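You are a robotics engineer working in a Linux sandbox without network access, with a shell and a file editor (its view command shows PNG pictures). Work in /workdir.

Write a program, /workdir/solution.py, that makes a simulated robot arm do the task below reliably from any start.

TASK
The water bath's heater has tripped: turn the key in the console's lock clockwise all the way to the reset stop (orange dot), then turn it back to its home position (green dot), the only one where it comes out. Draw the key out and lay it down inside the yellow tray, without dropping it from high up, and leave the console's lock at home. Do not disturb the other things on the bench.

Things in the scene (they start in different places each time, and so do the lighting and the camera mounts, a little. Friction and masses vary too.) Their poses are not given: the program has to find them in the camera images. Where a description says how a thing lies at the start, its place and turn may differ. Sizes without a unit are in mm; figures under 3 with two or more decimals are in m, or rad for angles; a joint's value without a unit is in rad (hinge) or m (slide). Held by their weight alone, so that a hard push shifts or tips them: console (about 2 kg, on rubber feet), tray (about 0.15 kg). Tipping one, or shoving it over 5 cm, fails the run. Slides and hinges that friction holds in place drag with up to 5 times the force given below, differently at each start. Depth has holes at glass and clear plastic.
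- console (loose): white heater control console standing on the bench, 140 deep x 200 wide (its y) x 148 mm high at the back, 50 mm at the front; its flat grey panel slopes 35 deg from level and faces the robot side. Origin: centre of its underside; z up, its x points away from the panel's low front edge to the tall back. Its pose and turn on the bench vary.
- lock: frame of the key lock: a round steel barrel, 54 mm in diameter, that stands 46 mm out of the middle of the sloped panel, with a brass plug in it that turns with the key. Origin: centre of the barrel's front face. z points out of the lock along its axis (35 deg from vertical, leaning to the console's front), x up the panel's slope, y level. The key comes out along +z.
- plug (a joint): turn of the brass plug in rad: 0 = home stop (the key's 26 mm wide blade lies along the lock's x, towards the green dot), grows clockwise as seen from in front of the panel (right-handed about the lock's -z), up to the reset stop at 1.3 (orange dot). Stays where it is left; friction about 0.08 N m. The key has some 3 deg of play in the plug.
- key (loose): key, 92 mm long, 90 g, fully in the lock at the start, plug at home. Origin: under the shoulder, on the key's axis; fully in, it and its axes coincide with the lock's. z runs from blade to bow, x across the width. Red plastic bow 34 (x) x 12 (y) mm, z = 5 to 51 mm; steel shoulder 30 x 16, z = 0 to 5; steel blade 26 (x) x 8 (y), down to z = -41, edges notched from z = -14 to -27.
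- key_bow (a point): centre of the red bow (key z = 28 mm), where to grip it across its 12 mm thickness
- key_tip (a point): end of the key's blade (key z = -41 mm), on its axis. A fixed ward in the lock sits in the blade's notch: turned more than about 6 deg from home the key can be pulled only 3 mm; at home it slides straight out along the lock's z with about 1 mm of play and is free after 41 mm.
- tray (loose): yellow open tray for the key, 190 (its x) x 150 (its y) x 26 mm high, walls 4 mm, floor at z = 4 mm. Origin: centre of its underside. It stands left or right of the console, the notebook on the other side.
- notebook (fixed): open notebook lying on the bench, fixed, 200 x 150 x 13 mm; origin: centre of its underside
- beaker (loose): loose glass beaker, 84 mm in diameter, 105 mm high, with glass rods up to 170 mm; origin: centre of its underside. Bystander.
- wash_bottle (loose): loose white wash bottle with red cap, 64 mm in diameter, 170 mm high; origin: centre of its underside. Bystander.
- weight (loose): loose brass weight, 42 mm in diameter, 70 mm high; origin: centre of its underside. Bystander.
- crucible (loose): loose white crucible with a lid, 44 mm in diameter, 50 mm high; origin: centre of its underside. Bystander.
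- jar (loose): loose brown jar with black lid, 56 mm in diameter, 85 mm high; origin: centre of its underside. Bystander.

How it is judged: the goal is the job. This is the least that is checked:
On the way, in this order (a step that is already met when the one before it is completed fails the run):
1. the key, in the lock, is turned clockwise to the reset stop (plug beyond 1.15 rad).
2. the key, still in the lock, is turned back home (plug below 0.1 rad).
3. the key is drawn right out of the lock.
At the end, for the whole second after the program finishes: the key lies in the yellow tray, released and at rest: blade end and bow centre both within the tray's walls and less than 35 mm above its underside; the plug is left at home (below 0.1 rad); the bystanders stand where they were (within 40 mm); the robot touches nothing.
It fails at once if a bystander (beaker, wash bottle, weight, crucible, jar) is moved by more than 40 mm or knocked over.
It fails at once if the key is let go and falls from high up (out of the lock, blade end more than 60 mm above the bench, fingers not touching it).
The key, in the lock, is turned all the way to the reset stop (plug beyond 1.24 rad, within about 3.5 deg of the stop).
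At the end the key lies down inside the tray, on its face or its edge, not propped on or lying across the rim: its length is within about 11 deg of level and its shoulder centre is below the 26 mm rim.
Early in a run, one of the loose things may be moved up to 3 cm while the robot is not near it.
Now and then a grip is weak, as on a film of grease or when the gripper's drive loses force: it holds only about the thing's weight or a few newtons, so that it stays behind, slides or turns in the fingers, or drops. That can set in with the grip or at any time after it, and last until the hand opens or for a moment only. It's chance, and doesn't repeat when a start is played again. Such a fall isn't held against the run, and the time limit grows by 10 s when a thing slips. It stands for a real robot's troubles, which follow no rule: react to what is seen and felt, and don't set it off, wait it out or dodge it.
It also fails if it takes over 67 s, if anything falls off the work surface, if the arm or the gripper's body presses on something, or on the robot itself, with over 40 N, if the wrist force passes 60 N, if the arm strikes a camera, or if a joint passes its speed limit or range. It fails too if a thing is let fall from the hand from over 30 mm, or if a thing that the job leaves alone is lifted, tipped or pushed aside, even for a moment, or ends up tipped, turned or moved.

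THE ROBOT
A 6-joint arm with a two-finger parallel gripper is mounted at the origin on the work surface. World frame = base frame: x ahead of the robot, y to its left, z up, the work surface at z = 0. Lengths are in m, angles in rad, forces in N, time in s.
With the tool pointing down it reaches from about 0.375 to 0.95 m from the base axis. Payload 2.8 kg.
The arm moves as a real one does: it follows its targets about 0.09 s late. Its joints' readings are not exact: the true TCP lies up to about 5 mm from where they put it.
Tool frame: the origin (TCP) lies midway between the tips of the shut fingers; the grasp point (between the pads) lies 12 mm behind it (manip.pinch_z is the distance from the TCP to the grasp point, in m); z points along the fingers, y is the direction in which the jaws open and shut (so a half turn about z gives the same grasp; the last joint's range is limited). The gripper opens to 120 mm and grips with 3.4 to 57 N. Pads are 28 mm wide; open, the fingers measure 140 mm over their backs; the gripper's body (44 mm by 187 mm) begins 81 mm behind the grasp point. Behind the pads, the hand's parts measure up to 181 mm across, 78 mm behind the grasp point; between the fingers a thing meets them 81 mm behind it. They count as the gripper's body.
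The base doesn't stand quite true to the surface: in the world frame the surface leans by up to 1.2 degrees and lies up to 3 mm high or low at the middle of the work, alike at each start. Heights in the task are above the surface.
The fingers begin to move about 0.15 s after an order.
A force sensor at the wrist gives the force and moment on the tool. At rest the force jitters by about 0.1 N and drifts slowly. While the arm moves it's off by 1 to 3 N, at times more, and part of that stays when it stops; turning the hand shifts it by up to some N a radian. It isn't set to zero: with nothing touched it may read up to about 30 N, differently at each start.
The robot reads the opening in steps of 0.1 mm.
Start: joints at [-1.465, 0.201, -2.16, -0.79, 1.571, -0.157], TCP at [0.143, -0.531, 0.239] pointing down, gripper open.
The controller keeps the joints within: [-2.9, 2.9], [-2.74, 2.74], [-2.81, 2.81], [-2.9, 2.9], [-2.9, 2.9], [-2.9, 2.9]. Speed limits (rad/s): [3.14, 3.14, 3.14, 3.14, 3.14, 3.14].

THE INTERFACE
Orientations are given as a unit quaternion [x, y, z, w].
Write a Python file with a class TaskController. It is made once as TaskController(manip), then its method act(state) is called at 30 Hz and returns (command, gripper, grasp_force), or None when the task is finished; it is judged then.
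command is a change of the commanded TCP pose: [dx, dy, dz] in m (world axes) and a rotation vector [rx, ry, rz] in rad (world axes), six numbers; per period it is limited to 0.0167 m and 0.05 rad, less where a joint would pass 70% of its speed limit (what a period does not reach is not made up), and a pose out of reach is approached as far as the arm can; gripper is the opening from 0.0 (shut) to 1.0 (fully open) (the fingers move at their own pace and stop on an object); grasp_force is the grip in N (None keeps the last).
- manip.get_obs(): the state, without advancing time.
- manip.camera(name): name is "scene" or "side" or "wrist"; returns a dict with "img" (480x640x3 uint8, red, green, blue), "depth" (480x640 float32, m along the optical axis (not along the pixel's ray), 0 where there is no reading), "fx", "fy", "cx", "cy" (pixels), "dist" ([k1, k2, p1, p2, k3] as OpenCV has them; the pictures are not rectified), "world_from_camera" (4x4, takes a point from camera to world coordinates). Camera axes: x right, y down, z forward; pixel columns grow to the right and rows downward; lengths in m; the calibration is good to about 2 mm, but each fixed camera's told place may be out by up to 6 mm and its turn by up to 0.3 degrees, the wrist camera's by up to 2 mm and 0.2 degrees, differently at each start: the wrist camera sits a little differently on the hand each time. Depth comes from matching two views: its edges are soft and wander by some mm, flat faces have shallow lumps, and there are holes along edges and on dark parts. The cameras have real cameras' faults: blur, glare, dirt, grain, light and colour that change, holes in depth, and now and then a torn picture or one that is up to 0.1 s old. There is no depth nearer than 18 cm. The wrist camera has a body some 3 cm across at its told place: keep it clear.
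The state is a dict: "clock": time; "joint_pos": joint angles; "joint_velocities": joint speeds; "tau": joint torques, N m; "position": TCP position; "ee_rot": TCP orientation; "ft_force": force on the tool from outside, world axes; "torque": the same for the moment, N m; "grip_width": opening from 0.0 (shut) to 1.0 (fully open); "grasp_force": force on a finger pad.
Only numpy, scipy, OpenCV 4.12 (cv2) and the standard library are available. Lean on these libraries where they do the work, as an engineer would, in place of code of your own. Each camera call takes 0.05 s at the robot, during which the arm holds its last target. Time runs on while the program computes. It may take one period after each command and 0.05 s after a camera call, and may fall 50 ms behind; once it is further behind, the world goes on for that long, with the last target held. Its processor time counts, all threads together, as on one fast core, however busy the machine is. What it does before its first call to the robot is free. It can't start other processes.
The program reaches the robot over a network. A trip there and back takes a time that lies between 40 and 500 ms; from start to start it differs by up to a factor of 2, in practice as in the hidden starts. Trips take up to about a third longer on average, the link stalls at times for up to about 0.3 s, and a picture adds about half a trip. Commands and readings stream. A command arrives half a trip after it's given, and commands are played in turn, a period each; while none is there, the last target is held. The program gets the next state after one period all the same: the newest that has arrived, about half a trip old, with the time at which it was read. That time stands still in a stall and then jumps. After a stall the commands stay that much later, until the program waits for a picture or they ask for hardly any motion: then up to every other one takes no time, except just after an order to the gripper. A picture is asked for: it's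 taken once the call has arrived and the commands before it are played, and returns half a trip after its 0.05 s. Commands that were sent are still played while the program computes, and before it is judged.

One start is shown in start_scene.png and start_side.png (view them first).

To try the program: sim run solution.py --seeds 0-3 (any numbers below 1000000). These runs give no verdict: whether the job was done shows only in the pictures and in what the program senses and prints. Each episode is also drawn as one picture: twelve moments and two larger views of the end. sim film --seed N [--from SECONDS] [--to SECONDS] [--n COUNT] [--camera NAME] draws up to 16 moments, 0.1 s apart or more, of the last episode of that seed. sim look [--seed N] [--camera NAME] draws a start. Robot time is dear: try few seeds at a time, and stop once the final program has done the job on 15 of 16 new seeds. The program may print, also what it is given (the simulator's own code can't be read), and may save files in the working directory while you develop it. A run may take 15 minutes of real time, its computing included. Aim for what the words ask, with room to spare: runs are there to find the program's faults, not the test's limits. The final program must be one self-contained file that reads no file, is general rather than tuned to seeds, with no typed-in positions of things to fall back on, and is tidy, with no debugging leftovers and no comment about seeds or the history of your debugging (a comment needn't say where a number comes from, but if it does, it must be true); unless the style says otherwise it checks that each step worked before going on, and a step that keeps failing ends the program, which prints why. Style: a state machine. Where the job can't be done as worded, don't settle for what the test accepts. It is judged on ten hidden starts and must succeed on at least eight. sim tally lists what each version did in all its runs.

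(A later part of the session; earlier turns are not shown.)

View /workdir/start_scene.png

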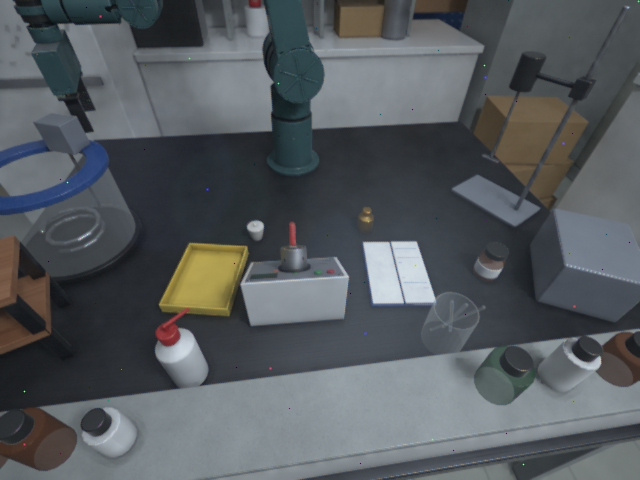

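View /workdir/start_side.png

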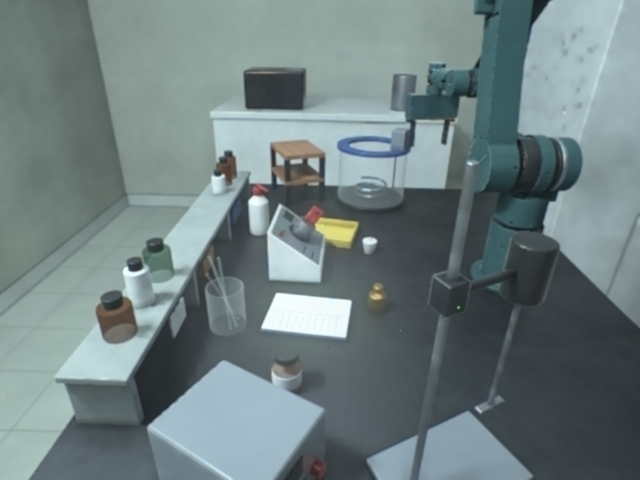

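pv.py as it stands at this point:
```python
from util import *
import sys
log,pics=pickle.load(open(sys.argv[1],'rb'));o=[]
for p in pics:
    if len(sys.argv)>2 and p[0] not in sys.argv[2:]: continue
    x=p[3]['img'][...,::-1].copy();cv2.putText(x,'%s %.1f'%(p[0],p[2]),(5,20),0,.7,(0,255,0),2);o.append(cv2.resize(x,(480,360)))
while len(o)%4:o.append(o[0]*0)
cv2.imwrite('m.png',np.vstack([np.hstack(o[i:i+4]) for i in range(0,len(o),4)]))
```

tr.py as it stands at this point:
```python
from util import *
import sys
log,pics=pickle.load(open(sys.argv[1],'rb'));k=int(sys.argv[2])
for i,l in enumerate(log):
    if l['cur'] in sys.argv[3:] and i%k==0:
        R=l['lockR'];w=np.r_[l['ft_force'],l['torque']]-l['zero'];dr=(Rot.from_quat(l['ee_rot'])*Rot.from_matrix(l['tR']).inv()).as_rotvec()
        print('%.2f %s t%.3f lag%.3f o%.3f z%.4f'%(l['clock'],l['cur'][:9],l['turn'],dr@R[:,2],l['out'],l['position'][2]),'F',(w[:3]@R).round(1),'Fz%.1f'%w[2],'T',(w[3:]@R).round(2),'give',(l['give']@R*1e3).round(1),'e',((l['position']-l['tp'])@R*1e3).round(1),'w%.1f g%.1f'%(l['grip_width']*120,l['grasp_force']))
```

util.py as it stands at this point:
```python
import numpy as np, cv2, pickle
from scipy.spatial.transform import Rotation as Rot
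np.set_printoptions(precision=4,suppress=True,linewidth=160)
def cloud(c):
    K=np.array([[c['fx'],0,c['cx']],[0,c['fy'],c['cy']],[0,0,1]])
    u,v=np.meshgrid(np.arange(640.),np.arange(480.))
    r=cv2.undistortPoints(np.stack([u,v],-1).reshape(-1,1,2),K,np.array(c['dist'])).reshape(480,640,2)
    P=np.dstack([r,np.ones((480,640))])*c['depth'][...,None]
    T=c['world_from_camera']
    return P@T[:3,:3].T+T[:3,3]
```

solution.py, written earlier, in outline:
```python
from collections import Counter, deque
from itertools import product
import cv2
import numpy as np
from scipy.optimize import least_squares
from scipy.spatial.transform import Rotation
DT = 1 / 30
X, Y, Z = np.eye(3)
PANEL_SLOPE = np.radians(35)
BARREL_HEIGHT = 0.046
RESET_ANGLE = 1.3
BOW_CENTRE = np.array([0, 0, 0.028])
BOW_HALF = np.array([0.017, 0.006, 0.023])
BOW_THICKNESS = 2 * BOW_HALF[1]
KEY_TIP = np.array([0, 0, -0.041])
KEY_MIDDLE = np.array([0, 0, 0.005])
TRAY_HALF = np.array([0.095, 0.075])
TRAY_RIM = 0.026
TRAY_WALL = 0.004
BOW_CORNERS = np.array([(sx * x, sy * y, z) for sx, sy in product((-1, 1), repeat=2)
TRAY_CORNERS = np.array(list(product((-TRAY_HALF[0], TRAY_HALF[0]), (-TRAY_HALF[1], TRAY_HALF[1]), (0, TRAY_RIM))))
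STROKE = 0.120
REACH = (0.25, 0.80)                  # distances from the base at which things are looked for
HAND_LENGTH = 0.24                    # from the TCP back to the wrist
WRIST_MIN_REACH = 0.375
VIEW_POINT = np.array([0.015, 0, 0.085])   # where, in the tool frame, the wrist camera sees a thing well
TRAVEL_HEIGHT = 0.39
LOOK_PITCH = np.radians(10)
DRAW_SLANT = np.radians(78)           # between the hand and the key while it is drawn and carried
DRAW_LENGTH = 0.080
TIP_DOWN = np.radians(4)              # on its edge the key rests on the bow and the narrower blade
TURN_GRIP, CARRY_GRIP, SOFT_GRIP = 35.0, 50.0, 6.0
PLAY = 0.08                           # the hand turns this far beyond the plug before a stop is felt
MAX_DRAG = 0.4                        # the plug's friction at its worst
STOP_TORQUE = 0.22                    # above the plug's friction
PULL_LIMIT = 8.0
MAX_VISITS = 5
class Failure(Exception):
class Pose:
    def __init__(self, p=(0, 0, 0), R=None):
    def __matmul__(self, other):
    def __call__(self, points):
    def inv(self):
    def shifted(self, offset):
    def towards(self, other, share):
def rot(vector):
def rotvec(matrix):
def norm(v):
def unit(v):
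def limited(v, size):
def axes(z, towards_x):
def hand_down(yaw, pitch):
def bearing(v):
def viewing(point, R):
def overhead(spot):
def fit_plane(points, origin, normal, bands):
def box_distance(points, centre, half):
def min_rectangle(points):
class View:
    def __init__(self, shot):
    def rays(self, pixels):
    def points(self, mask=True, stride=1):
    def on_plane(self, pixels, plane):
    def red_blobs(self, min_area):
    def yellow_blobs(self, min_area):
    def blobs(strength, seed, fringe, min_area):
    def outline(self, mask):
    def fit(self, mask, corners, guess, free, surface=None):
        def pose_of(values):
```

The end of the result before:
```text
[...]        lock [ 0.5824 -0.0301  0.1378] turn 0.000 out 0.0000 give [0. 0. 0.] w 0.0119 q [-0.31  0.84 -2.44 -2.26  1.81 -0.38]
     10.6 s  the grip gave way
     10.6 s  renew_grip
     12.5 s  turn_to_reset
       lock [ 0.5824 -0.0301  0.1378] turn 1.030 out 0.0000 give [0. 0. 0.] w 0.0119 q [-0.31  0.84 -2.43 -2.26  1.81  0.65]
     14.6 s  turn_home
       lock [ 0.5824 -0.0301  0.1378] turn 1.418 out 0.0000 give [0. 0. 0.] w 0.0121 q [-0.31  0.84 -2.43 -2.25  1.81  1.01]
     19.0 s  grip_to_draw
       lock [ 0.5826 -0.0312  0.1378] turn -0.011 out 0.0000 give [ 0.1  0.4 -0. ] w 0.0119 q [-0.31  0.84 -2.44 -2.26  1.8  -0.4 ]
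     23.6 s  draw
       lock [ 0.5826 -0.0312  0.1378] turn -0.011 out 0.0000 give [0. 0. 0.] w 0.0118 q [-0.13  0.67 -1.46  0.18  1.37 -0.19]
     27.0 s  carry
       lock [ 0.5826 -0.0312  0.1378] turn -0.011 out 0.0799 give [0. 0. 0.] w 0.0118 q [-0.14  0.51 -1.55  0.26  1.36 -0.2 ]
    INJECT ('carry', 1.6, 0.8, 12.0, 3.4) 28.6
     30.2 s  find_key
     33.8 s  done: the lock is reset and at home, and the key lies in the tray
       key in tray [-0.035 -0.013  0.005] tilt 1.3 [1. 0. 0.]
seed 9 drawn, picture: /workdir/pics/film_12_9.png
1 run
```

```bash
cd /workdir; python3 pv.py data/run_90bd05.pkl carry find_key pick_up check_tray; cp m.png m2.png;  python3 pv.py data/run_5f00bb.pkl carry find_key pick_up check_tray; python3 tr.py data/run_90bd05.pkl 8 pick_up | cut -c1-170; python3 tr.py data/run_5f00bb.pkl 4 carry | tail -16
```

View /workdir/m2.png

View /workdir/pics/film_11_8.png

View /workdir/pics/film_12_9.png

```text
35.68 pick_up t-0.012 lag-0.009 o0.080 z0.1394 F [-0.3 -0.5  0.2] Fz0.1 T [ 0.11  0.62 -0.07] give [-0.1 -1.5 -0.5] e [-0.8  0.4 -0.2] w80.0 g0.0
35.94 pick_up t-0.012 lag-0.049 o0.080 z0.1350 F [-0.9  0.3 -0.5] Fz-0.9 T [ 0.16  0.65 -0.11] give [-0.1 -1.5 -0.5] e [-6.2  5.3 -1.7] w54.6 g0.0
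36.21 pick_up t-0.012 lag-0.082 o0.080 z0.1371 F [-0.3 -0.1  0.6] Fz0.3 T [ 0.09  0.6  -0.05] give [-0.1 -1.5 -0.5] e [-6.4  3.   0.9] w52.0 g0.0
36.48 pick_up t-0.012 lag-0.102 o0.080 z0.1369 F [-0.8 -0.3  0.1] Fz-0.3 T [ 0.06  0.57 -0.02] give [-0.1 -1.5 -0.5] e [-7.3  3.7  1.3] w52.0 g0.0
36.75 pick_up t-0.012 lag-0.115 o0.080 z0.1367 F [ 0.9 -0.7  0. ] Fz0.5 T [ 0.    0.53 -0.01] give [-0.1 -1.5 -0.5] e [-7.8  4.3  1.4] w52.0 g0.0
36.99 pick_up t-0.012 lag-0.128 o0.080 z0.1365 F [-0.2 -0.3  0. ] Fz-0.1 T [-0.02  0.47  0.01] give [-0.1 -1.5 -0.5] e [-8.4  4.8  1.5] w52.0 g0.0
37.27 pick_up t-0.012 lag-0.105 o0.080 z0.1402 F [-0.3 -0.9  0.5] Fz0.3 T [-0.05  0.41  0.04] give [-0.1 -1.5 -0.5] e [-5.2  2.9  3.8] w52.0 g0.0
37.54 pick_up t-0.012 lag-0.083 o0.080 z0.1402 F [-0.2  0.6  0.8] Fz0.6 T [-0.06  0.36  0.04] give [-0.1 -1.5 -0.5] e [-4.7  2.3  3.4] w52.0 g0.0
37.79 pick_up t-0.012 lag-0.057 o0.080 z0.1400 F [-0.2  0.1  0. ] Fz-0.1 T [-0.06  0.32  0.05] give [-0.1 -1.5 -0.5] e [-4.2  1.6  2.8] w52.0 g0.0
38.08 pick_up t-0.012 lag-0.013 o0.080 z0.1395 F [ 0.2 -0.2  0.4] Fz0.4 T [-0.06  0.29  0.05] give [-0.1 -1.5 -0.5] e [-1.8  0.5  0.6] w52.0 g0.0
38.34 pick_up t-0.012 lag-0.000 o0.080 z0.1393 F [-0.1  0.   0.1] Fz0.1 T [-0.07  0.28  0.03] give [-0.1 -1.5 -0.5] e [-0.9  0.4 -0.3] w52.0 g0.0
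38.62 pick_up t-0.012 lag0.000 o0.080 z0.1393 F [ 0.2 -0.2  0.2] Fz0.3 T [ 0.01  0.   -0.  ] give [-0.1 -1.5 -0.5] e [3.8 0.2 6.3] w52.0 g0.0
38.86 pick_up t-0.012 lag0.002 o0.080 z0.1301 F [ 1.3 -1.3  0.3] Fz1.0 T [-0.01 -0.    0.04] give [-0.1 -1.5 -0.5] e [16.3 -2.8 21.3] w52.0 g0.0
39.14 pick_up t-0.012 lag0.000 o0.080 z0.0968 F [ 0.3  0.1 -0.2] Fz-0.0 T [-0.01 -0.    0.02] give [-0.1 -1.5 -0.5] e [12.  -1.4 16.6] w52.0 g0.0
39.42 pick_up t-0.012 lag-0.000 o0.080 z0.0726 F [-0.3 -0.8 -0.5] Fz-0.5 T [ 0.01 -0.    0.02] give [-0.1 -1.5 -0.5] e [ 1.4 -0.2  1.9] w52.0 g0.0
39.67 pick_up t-0.012 lag0.002 o0.080 z0.0697 F [-0.3 -0.3  0.1] Fz-0.0 T [0.01 0.   0.02] give [-0.1 -1.5 -0.5] e [ 3.9 -0.6  2.2] w52.0 g0.0
39.80 pick_up t-0.012 lag0.002 o0.080 z0.0676 F [-0.4 -0.2  0.3] Fz0.0 T [ 0.01 -0.    0.01] give [-0.1 -1.5 -0.5] e [10.1 -0.3  6. ] w52.0 g0.0
40.22 pick_up t-0.012 lag0.003 o0.080 z0.0588 F [ 0.2 -0.5 -0. ] Fz0.1 T [ 0.01  0.   -0.01] give [-0.1 -1.5 -0.5] e [12.2  0.   7.1] w52.0 g0.0
40.48 pick_up t-0.012 lag0.001 o0.080 z0.0483 F [ 0.1 -0.1 -0.3] Fz-0.2 T [0.01 0.   0.  ] give [-0.1 -1.5 -0.5] e [11.6 -0.5  7.6] w52.0 g0.0
40.73 pick_up t-0.012 lag0.000 o0.080 z0.0377 F [ 0.2  0.3 -0.9] Fz-0.7 T [-0.01 -0.01  0.  ] give [-0.1 -1.5 -0.5] e [ 9.  -0.5  6.1] w52.0 g0.0
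41.01 pick_up t-0.012 lag0.000 o0.080 z0.0286 F [ 0.1 -0.2 -0.2] Fz-0.1 T [ 0.01 -0.01  0.02] give [-0.1 -1.5 -0.5] e [ 3.8 -0.1  2.6] w52.0 g0.0
41.28 pick_up t-0.012 lag0.000 o0.080 z0.0239 F [-0.4 -0.2 -0.5] Fz-0.7 T [ 0.01 -0.    0.01] give [-0.1 -1.5 -0.5] e [-0.3  0.2 -0.2] w52.0 g0.0
41.55 pick_up t-0.012 lag0.001 o0.080 z0.0236 F [-0.  0. -0.] Fz-0.0 T [-0.01  0.    0.  ] give [0. 0. 0.] e [-0.6  0.2 -0.4] w52.0 g0.0
41.81 pick_up t-0.012 lag0.001 o0.080 z0.0237 F [ 0.  -0.1  0.5] Fz0.4 T [0.01 0.01 0.07] give [0. 0. 0.] e [-0.5  0.1 -0.3] w36.4 g0.0
42.08 pick_up t-0.012 lag0.001 o0.080 z0.0236 F [ 0.3  0.  -0.1] Fz0.1 T [-0.02 -0.06  0.  ] give [0. 0. 0.] e [-0.5  0.2 -0.4] w34.1 g6.0
42.34 pick_up t-0.012 lag0.001 o0.080 z0.0236 F [ 0.4 -0.1  0.1] Fz0.3 T [-0.   -0.03 -0.02] give [0. 0. 0.] e [-0.5  0.2 -0.4] w33.6 g49.9
42.77 pick_up t-0.012 lag0.001 o0.080 z0.0236 F [0.4 0.  0.1] Fz0.3 T [-0.   -0.03 -0.01] give [0. 0. 0.] e [-17.1   1.4 -11.6] w33.6 g49.9
43.17 pick_up t-0.012 lag-0.007 o0.080 z0.0266 F [-2.1  1.5 -0.8] Fz-1.9 T [ 0.03 -0.07 -0.07] give [0. 0. 0.] e [-41.6   6.4 -24.4] w33.6 g49.9
43.42 pick_up t-0.012 lag-0.004 o0.080 z0.0593 F [-0.5 -0.3 -0.8] Fz-1.0 T [-0.   -0.12 -0.01] give [0. 0. 0.] e [-38.4   2.8 -40.3] w33.6 g49.9
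27.63 carry t-0.011 lag0.036 o0.080 z0.2205 F [-0.2  0.4 -0.3] Fz-0.3 T [ 0.   -0.06 -0.02] give [0. 0. 0.] e [13.8 45.3 -7.9] w11.8 g50.0
27.76 carry t-0.011 lag0.044 o0.080 z0.2204 F [-0.   1.3 -0.9] Fz-0.8 T [-0.   -0.02 -0.02] give [0. 0. 0.] e [18.3 55.1 -8.1] w11.8 g50.0
27.89 carry t-0.011 lag0.052 o0.080 z0.2201 F [-1.2  0.5 -0.7] Fz-1.2 T [-0.    0.03 -0.01] give [0. 0. 0.] e [22.6 61.  -6.1] w11.8 g50.0
28.03 carry t-0.011 lag0.054 o0.080 z0.2186 F [-1.3  0.7 -0.6] Fz-1.3 T [-0.02  0.11  0.02] give [0. 0. 0.] e [26.4 62.7 -1.7] w11.8 g50.0
28.17 carry t-0.011 lag0.054 o0.080 z0.2152 F [-0.2  0.5  0.6] Fz0.4 T [-0.01  0.21  0.02] give [0. 0. 0.] e [30.5 63.1  3.9] w11.8 g50.0
28.30 carry t-0.011 lag0.052 o0.080 z0.2090 F [ 0.1  0.1 -2.3] Fz-1.9 T [-0.03  0.3   0.03] give [0. 0. 0.] e [33.8 60.6 10.2] w11.8 g50.0
28.43 carry t-0.011 lag0.048 o0.080 z0.2008 F [-0.7  0.2 -1. ] Fz-1.2 T [-0.02  0.37  0.04] give [0. 0. 0.] e [36.1 56.9 16.4] w11.8 g50.0
28.57 carry t-0.011 lag0.044 o0.080 z0.1921 F [-0.7 -0.3 -2.1] Fz-2.1 T [-0.05  0.52  0.04] give [0. 0. 0.] e [37.3 45.8 22.4] w11.8 g50.0
28.70 carry t-0.011 lag0.034 o0.080 z0.1773 F [ 0.3 -0.6 -0.1] Fz0.1 T [-0.02  0.58  0.03] give [0. 0. 0.] e [32.1 35.7 22.3] w11.8 g50.0
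28.83 carry t-0.011 lag0.024 o0.080 z0.1622 F [-1.7 -0.2  0.5] Fz-0.6 T [-0.    0.65  0.01] give [0. 0. 0.] e [23.7 23.6 18.6] w12.0 g3.3
28.97 carry t-0.011 lag0.013 o0.080 z0.1489 F [-1.  -0.9 -0.8] Fz-1.2 T [-0.01  0.7   0.03] give [0. 0. 0.] e [12.8 10.5 11.9] w12.0 g3.4
29.09 carry t-0.011 lag0.005 o0.080 z0.1401 F [ 0.4 -0.1 -0.1] Fz0.1 T [-0.01  0.71  0.01] give [0. 0. 0.] e [4.9 1.4 6.5] w12.0 g0.0
29.23 carry t-0.011 lag0.002 o0.080 z0.1358 F [ 0.  -0.2  0.5] Fz0.5 T [0.01 0.72 0.01] give [0. 0. 0.] e [ 1.7 -2.2  3.5] w12.0 g0.0
29.36 carry t-0.011 lag0.002 o0.080 z0.1347 F [0.2 0.1 0.8] Fz0.8 T [0.01 0.71 0.01] give [0. 0. 0.] e [ 1.5 -1.7  2.3] w12.0 g0.0
29.49 carry t-0.011 lag0.001 o0.080 z0.1333 F [0.  0.  0.5] Fz0.4 T [0.01 0.71 0.01] give [0. 0. 0.] e [ 0.6 -1.   1.2] w12.0 g0.0
29.63 carry t-0.011 lag-0.000 o0.080 z0.1324 F [ 0.4 -0.5  0.6] Fz0.7 T [0.03 0.71 0.01] give [0. 0. 0.] e [-0.  -0.6  0.5] w12.0 g0.0
```

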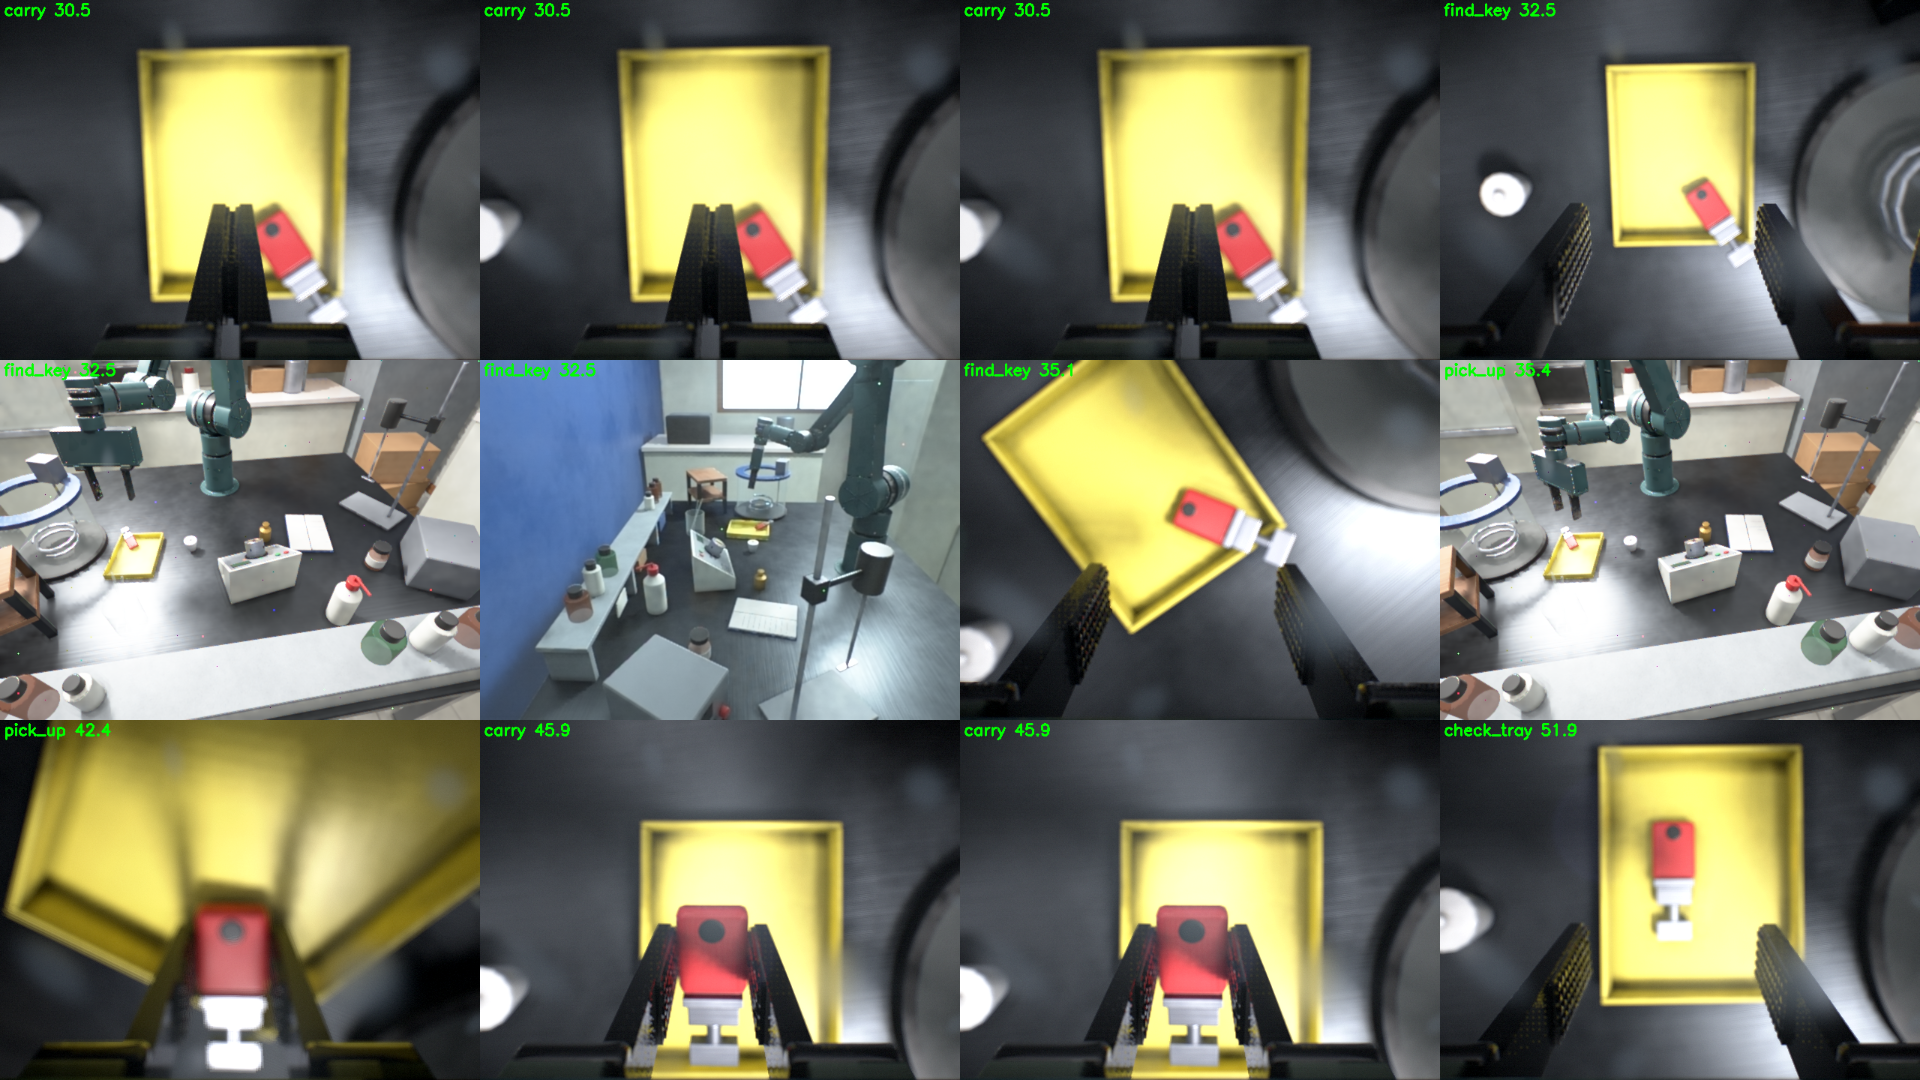

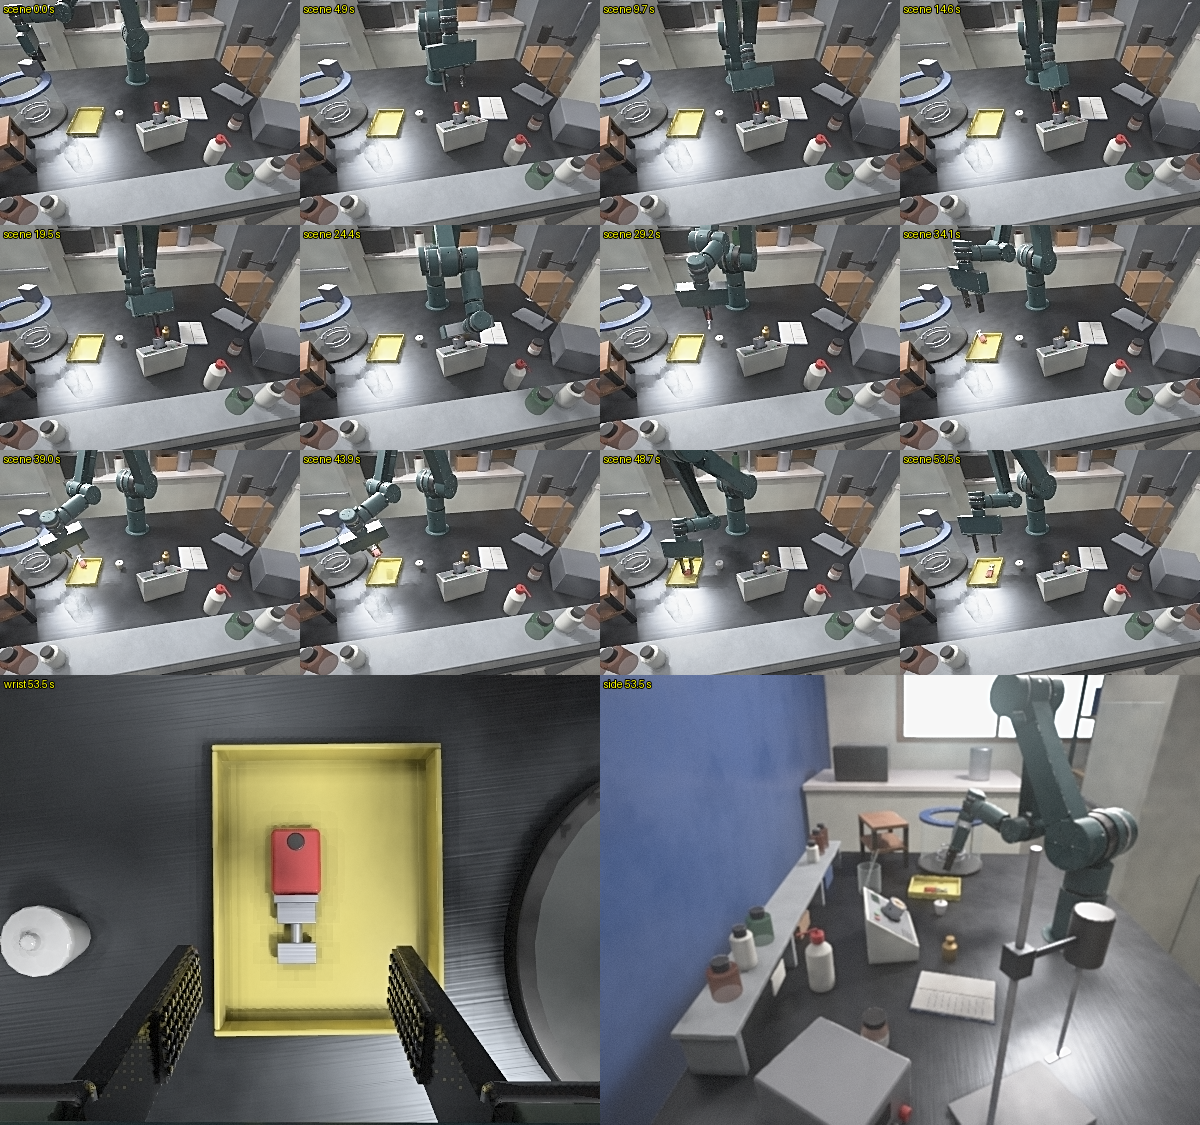

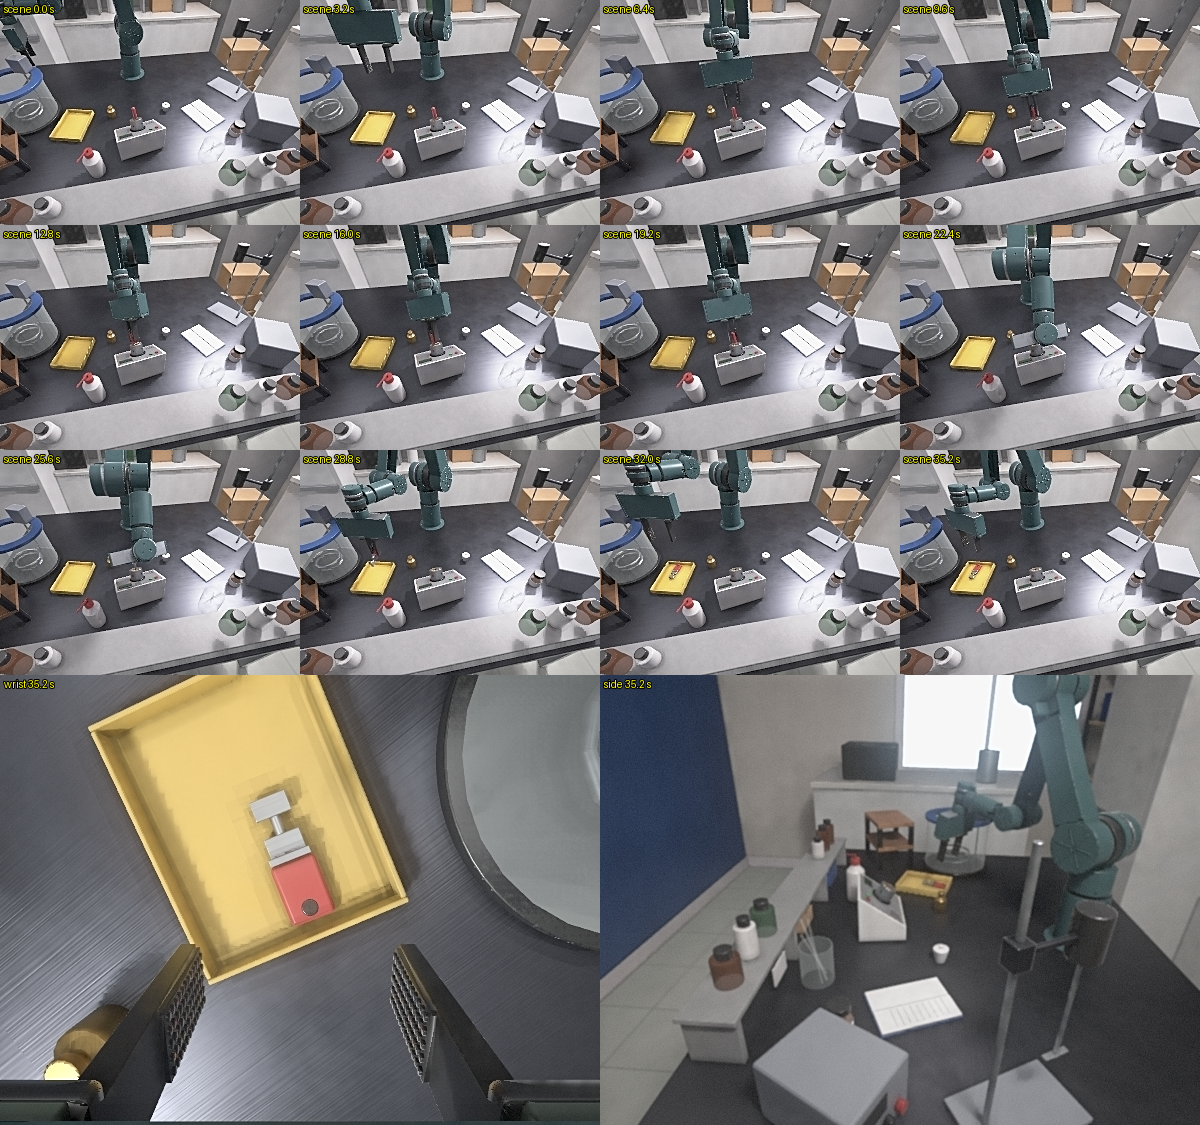

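```bash
cd /workdir; cat > t4.py <<'E'
import pickle,sys,time
import solution
from solution import *
np.set_printoptions(precision=3,suppress=True,linewidth=160)
o=[]
for f in sys.argv[1:]:
  log,pics=pickle.load(open(f,'rb'))
  for p in pics:
    if not(p[1]=='wrist' and p[0] in('find_key','check_tray')): continue
    b,L,tray=[Pose(*x) for x in p[4]]
    v=View(p[3]);sp=loose_red_spots(v,b,L)
    if not sp: print('no spot');continue
    t=time.time();k=measure_loose_key(v,sp[0],b);t=time.time()-t
    tray=find_tray(v,b) or tray
    def pr(P):
      c=v.pose.inv()(P);return c[:,:2]/c[:,2:]*v.K[0,0]+v.K[:2,2]
    c=np.clip(pr([sp[0]])[0].astype(int),120,[520,360]);S=2
    sl=np.s_[c[1]-120:c[1]+120,c[0]-120:c[0]+120]
    x=cv2.resize(p[3]['img'][sl][...,::-1],None,fx=S,fy=S)
    from util import cloud
    h=cloud(p[3])[...,2];h=np.where(v.depth>0,np.clip(30+(h-sp[0][2]+.02)*5000,10,255),0).astype(np.uint8)
    d=cv2.resize(cv2.applyColorMap(h,cv2.COLORMAP_TURBO)[sl],None,fx=S,fy=S)
    if k:
        T=lambda q:((q-c+120.5)*S-.5).round().astype(np.int32)
        cv2.polylines(x,[cv2.convexHull(T(pr(k(BOW_CORNERS)))),T(pr(k([KEY_TIP,BOW_CENTRE])))],True,(0,255,0))
        kk=tray.inv()@k;print(f,p[0],kk.p,'up',kk.R[2],lies_in_tray(k,tray),'%.2f'%t)
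    else: print(f,p[0],None)
    o.append(np.vstack([x,d]))
o=[cv2.resize(x,(320,640)) for x in o]
while len(o)%6:o.append(o[0]*0)
cv2.imwrite('m.png',np.vstack([np.hstack(o[i:i+6]) for i in range(0,len(o),6)]))
E
python3 t4.py data/run_90bd05.pkl data/run_5f00bb.pkl data/run_5750a0.pkl;  python3 tr.py data/run_90bd05.pkl 5 lay_down | cut -c1-170
```

View /workdir/m.png

```text
data/run_90bd05.pkl find_key None
data/run_90bd05.pkl find_key [-0.0697 -0.0388  0.0298] up [ 0.1575  0.7895 -0.5932] False 0.12
data/run_90bd05.pkl check_tray [-0.0089  0.0198  0.0013] up [0.6717 0.723  0.1615] True 0.05
data/run_5f00bb.pkl find_key [-0.0377 -0.012   0.018 ] up [ 0.053   0.9296 -0.3648] False 0.05
data/run_5f00bb.pkl find_key [-0.0346 -0.0132  0.0054] up [ 0.7308 -0.6822  0.0225] True 0.05
data/run_5750a0.pkl check_tray [ 0.0011 -0.0026  0.0208] up [0.9999 0.0099 0.0064] True 0.05
46.34 lay_down t-0.012 lag0.000 o0.080 z0.1252 F [ 0.2 -0.  -0.4] Fz-0.2 T [-0.   -0.01 -0.01] give [0. 0. 0.] e [-0.1  0.2  0.5] w33.6 g49.9
46.52 lay_down t-0.012 lag0.001 o0.080 z0.1249 F [ 0.3 -0.1 -0.3] Fz-0.0 T [-0.01 -0.02 -0.  ] give [0. 0. 0.] e [ 3.  -0.1  5. ] w33.6 g49.9
46.68 lay_down t-0.012 lag0.001 o0.080 z0.1212 F [ 1.1  0.4 -0.1] Fz0.5 T [-0.   -0.03 -0.01] give [0. 0. 0.] e [ 6.6 -0.  10.7] w33.6 g49.9
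46.86 lay_down t-0.012 lag-0.001 o0.080 z0.1110 F [-0.8  0.3  0.6] Fz0.0 T [-0.02 -0.01  0.  ] give [0. 0. 0.] e [ 8.   0.9 14.4] w33.6 g49.9
47.02 lay_down t-0.012 lag-0.002 o0.080 z0.0982 F [0.2 0.  0.3] Fz0.3 T [-0.02 -0.02 -0.  ] give [0. 0. 0.] e [ 9.2  1.5 17.5] w33.6 g49.9
47.11 lay_down t-0.012 lag-0.002 o0.080 z0.0900 F [0.8 0.2 0.4] Fz0.8 T [-0.01 -0.01  0.01] give [0. 0. 0.] e [13.8  1.  24.3] w33.6 g49.9
47.36 lay_down t-0.012 lag-0.003 o0.080 z0.0722 F [-0.1  0.2 -1.1] Fz-1.0 T [ 0.01 -0.03  0.01] give [0. 0. 0.] e [12.1  1.2 22.1] w33.6 g49.9
47.53 lay_down t-0.012 lag0.001 o0.080 z0.0664 F [-0.1 -0.9 -0.5] Fz-0.5 T [-0.02  0.04 -0.02] give [0. 0. 0.] e [16.6 -1.9 26.5] w33.6 g49.9
47.70 lay_down t-0.012 lag-0.002 o0.080 z0.0498 F [ 0.2  0.4 -0.5] Fz-0.3 T [-0.01 -0.   -0.02] give [0. 0. 0.] e [11.4 -1.1 19.4] w33.6 g49.9
47.86 lay_down t-0.012 lag-0.003 o0.080 z0.0374 F [ 0.8  0.4 -1. ] Fz-0.4 T [-0.   -0.01 -0.02] give [0. 0. 0.] e [ 6.  -1.  11.3] w33.6 g49.9
48.02 lay_down t-0.012 lag0.003 o0.080 z0.0313 F [ 7.5 -1.3  7.6] Fz10.5 T [-0.1  -0.41  0.06] give [0. 0. 0.] e [ 4.3 -2.6  5.1] w33.6 g50.0
48.20 lay_down t-0.012 lag0.003 o0.080 z0.0272 F [ 7.5 -0.9  7.5] Fz10.4 T [-0.15 -0.43  0.09] give [0. 0. 0.] e [ 2.3 -2.5  1.4] w33.6 g50.0
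48.37 lay_down t-0.012 lag0.004 o0.080 z0.0270 F [ 7.4 -0.5  8. ] Fz10.8 T [-0.07 -0.34  0.04] give [0. 0. 0.] e [ 2.2 -2.6  1.3] w33.6 g50.0
48.53 lay_down t-0.012 lag0.004 o0.080 z0.0270 F [-0.1  0.2 -0. ] Fz-0.1 T [ 0.01  0.02 -0.01] give [0. 0. 0.] e [ 3.  -2.6  2.4] w33.6 g50.0
48.68 lay_down t-0.012 lag0.004 o0.080 z0.0265 F [ 0.2 -0.3 -0.1] Fz0.1 T [ 0.02 -0.05 -0.03] give [0. 0. 0.] e [ 3.6 -2.7  3. ] w33.6 g50.0
48.86 lay_down t-0.012 lag0.004 o0.080 z0.0252 F [ 0.6 -0.5  0.6] Fz0.8 T [-0.   -0.08  0.01] give [0. 0. 0.] e [ 3.7 -2.8  2.9] w33.6 g50.0
49.02 lay_down t-0.012 lag0.004 o0.080 z0.0238 F [ 0.5 -0.6  0.1] Fz0.4 T [-0.02 -0.06  0.03] give [0. 0. 0.] e [ 3.6 -2.8  2.9] w33.6 g50.0
49.20 lay_down t-0.012 lag0.004 o0.080 z0.0224 F [ 0.1 -0.2 -0.5] Fz-0.3 T [-0.02 -0.08  0.02] give [0. 0. 0.] e [ 3.6 -2.8  2.9] w33.6 g50.0
49.36 lay_down t-0.012 lag0.004 o0.080 z0.0211 F [0.4 0.1 0.4] Fz0.5 T [-0.03 -0.03  0.02] give [0. 0. 0.] e [ 3.5 -2.8  2.9] w33.6 g50.0
49.52 lay_down t-0.012 lag0.004 o0.080 z0.0198 F [ 0.2  0.  -0.4] Fz-0.3 T [-0.02 -0.05  0.03] give [0. 0. 0.] e [ 3.5 -2.8  2.9] w33.6 g50.0
49.69 lay_down t-0.012 lag0.004 o0.080 z0.0186 F [1.1 1.3 2.9] Fz3.0 T [ 0.18  0.07 -0.09] give [0. 0. 0.] e [ 3.7 -2.8  3. ] w33.6 g50.0
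49.85 lay_down t-0.012 lag0.005 o0.080 z0.0183 F [ 2.   3.9 10.2] Fz9.5 T [ 0.56  0.28 -0.28] give [0. 0. 0.] e [ 3.  -2.9  1.7] w33.6 g50.0
50.01 lay_down t-0.012 lag0.005 o0.080 z0.0183 F [1.9 3.5 9.3] Fz8.7 T [ 0.52  0.21 -0.27] give [0. 0. 0.] e [ 3.  -3.   1.7] w33.6 g50.0
50.17 lay_down t-0.012 lag0.003 o0.080 z0.0162 F [-6.6  0.5 -6.6] Fz-9.2 T [ 0.06  0.28 -0.03] give [0. 0. 0.] e [-0.2 -2.  -1. ] w60.0 g0.0
50.37 lay_down t-0.012 lag0.002 o0.080 z0.0154 F [-6.  -0.  -4.3] Fz-6.9 T [-0.03  0.26 -0.01] give [0. 0. 0.] e [-10.8  -0.9 -16.7] w63.5 g1.4
50.52 lay_down t-0.012 lag-0.001 o0.080 z0.0155 F [-7.2 -0.2 -8.6] Fz-11.2 T [ 0.01  0.29 -0.02] give [0. 0. 0.] e [-23.7   0.3 -35.1] w63.6 g0.0
```

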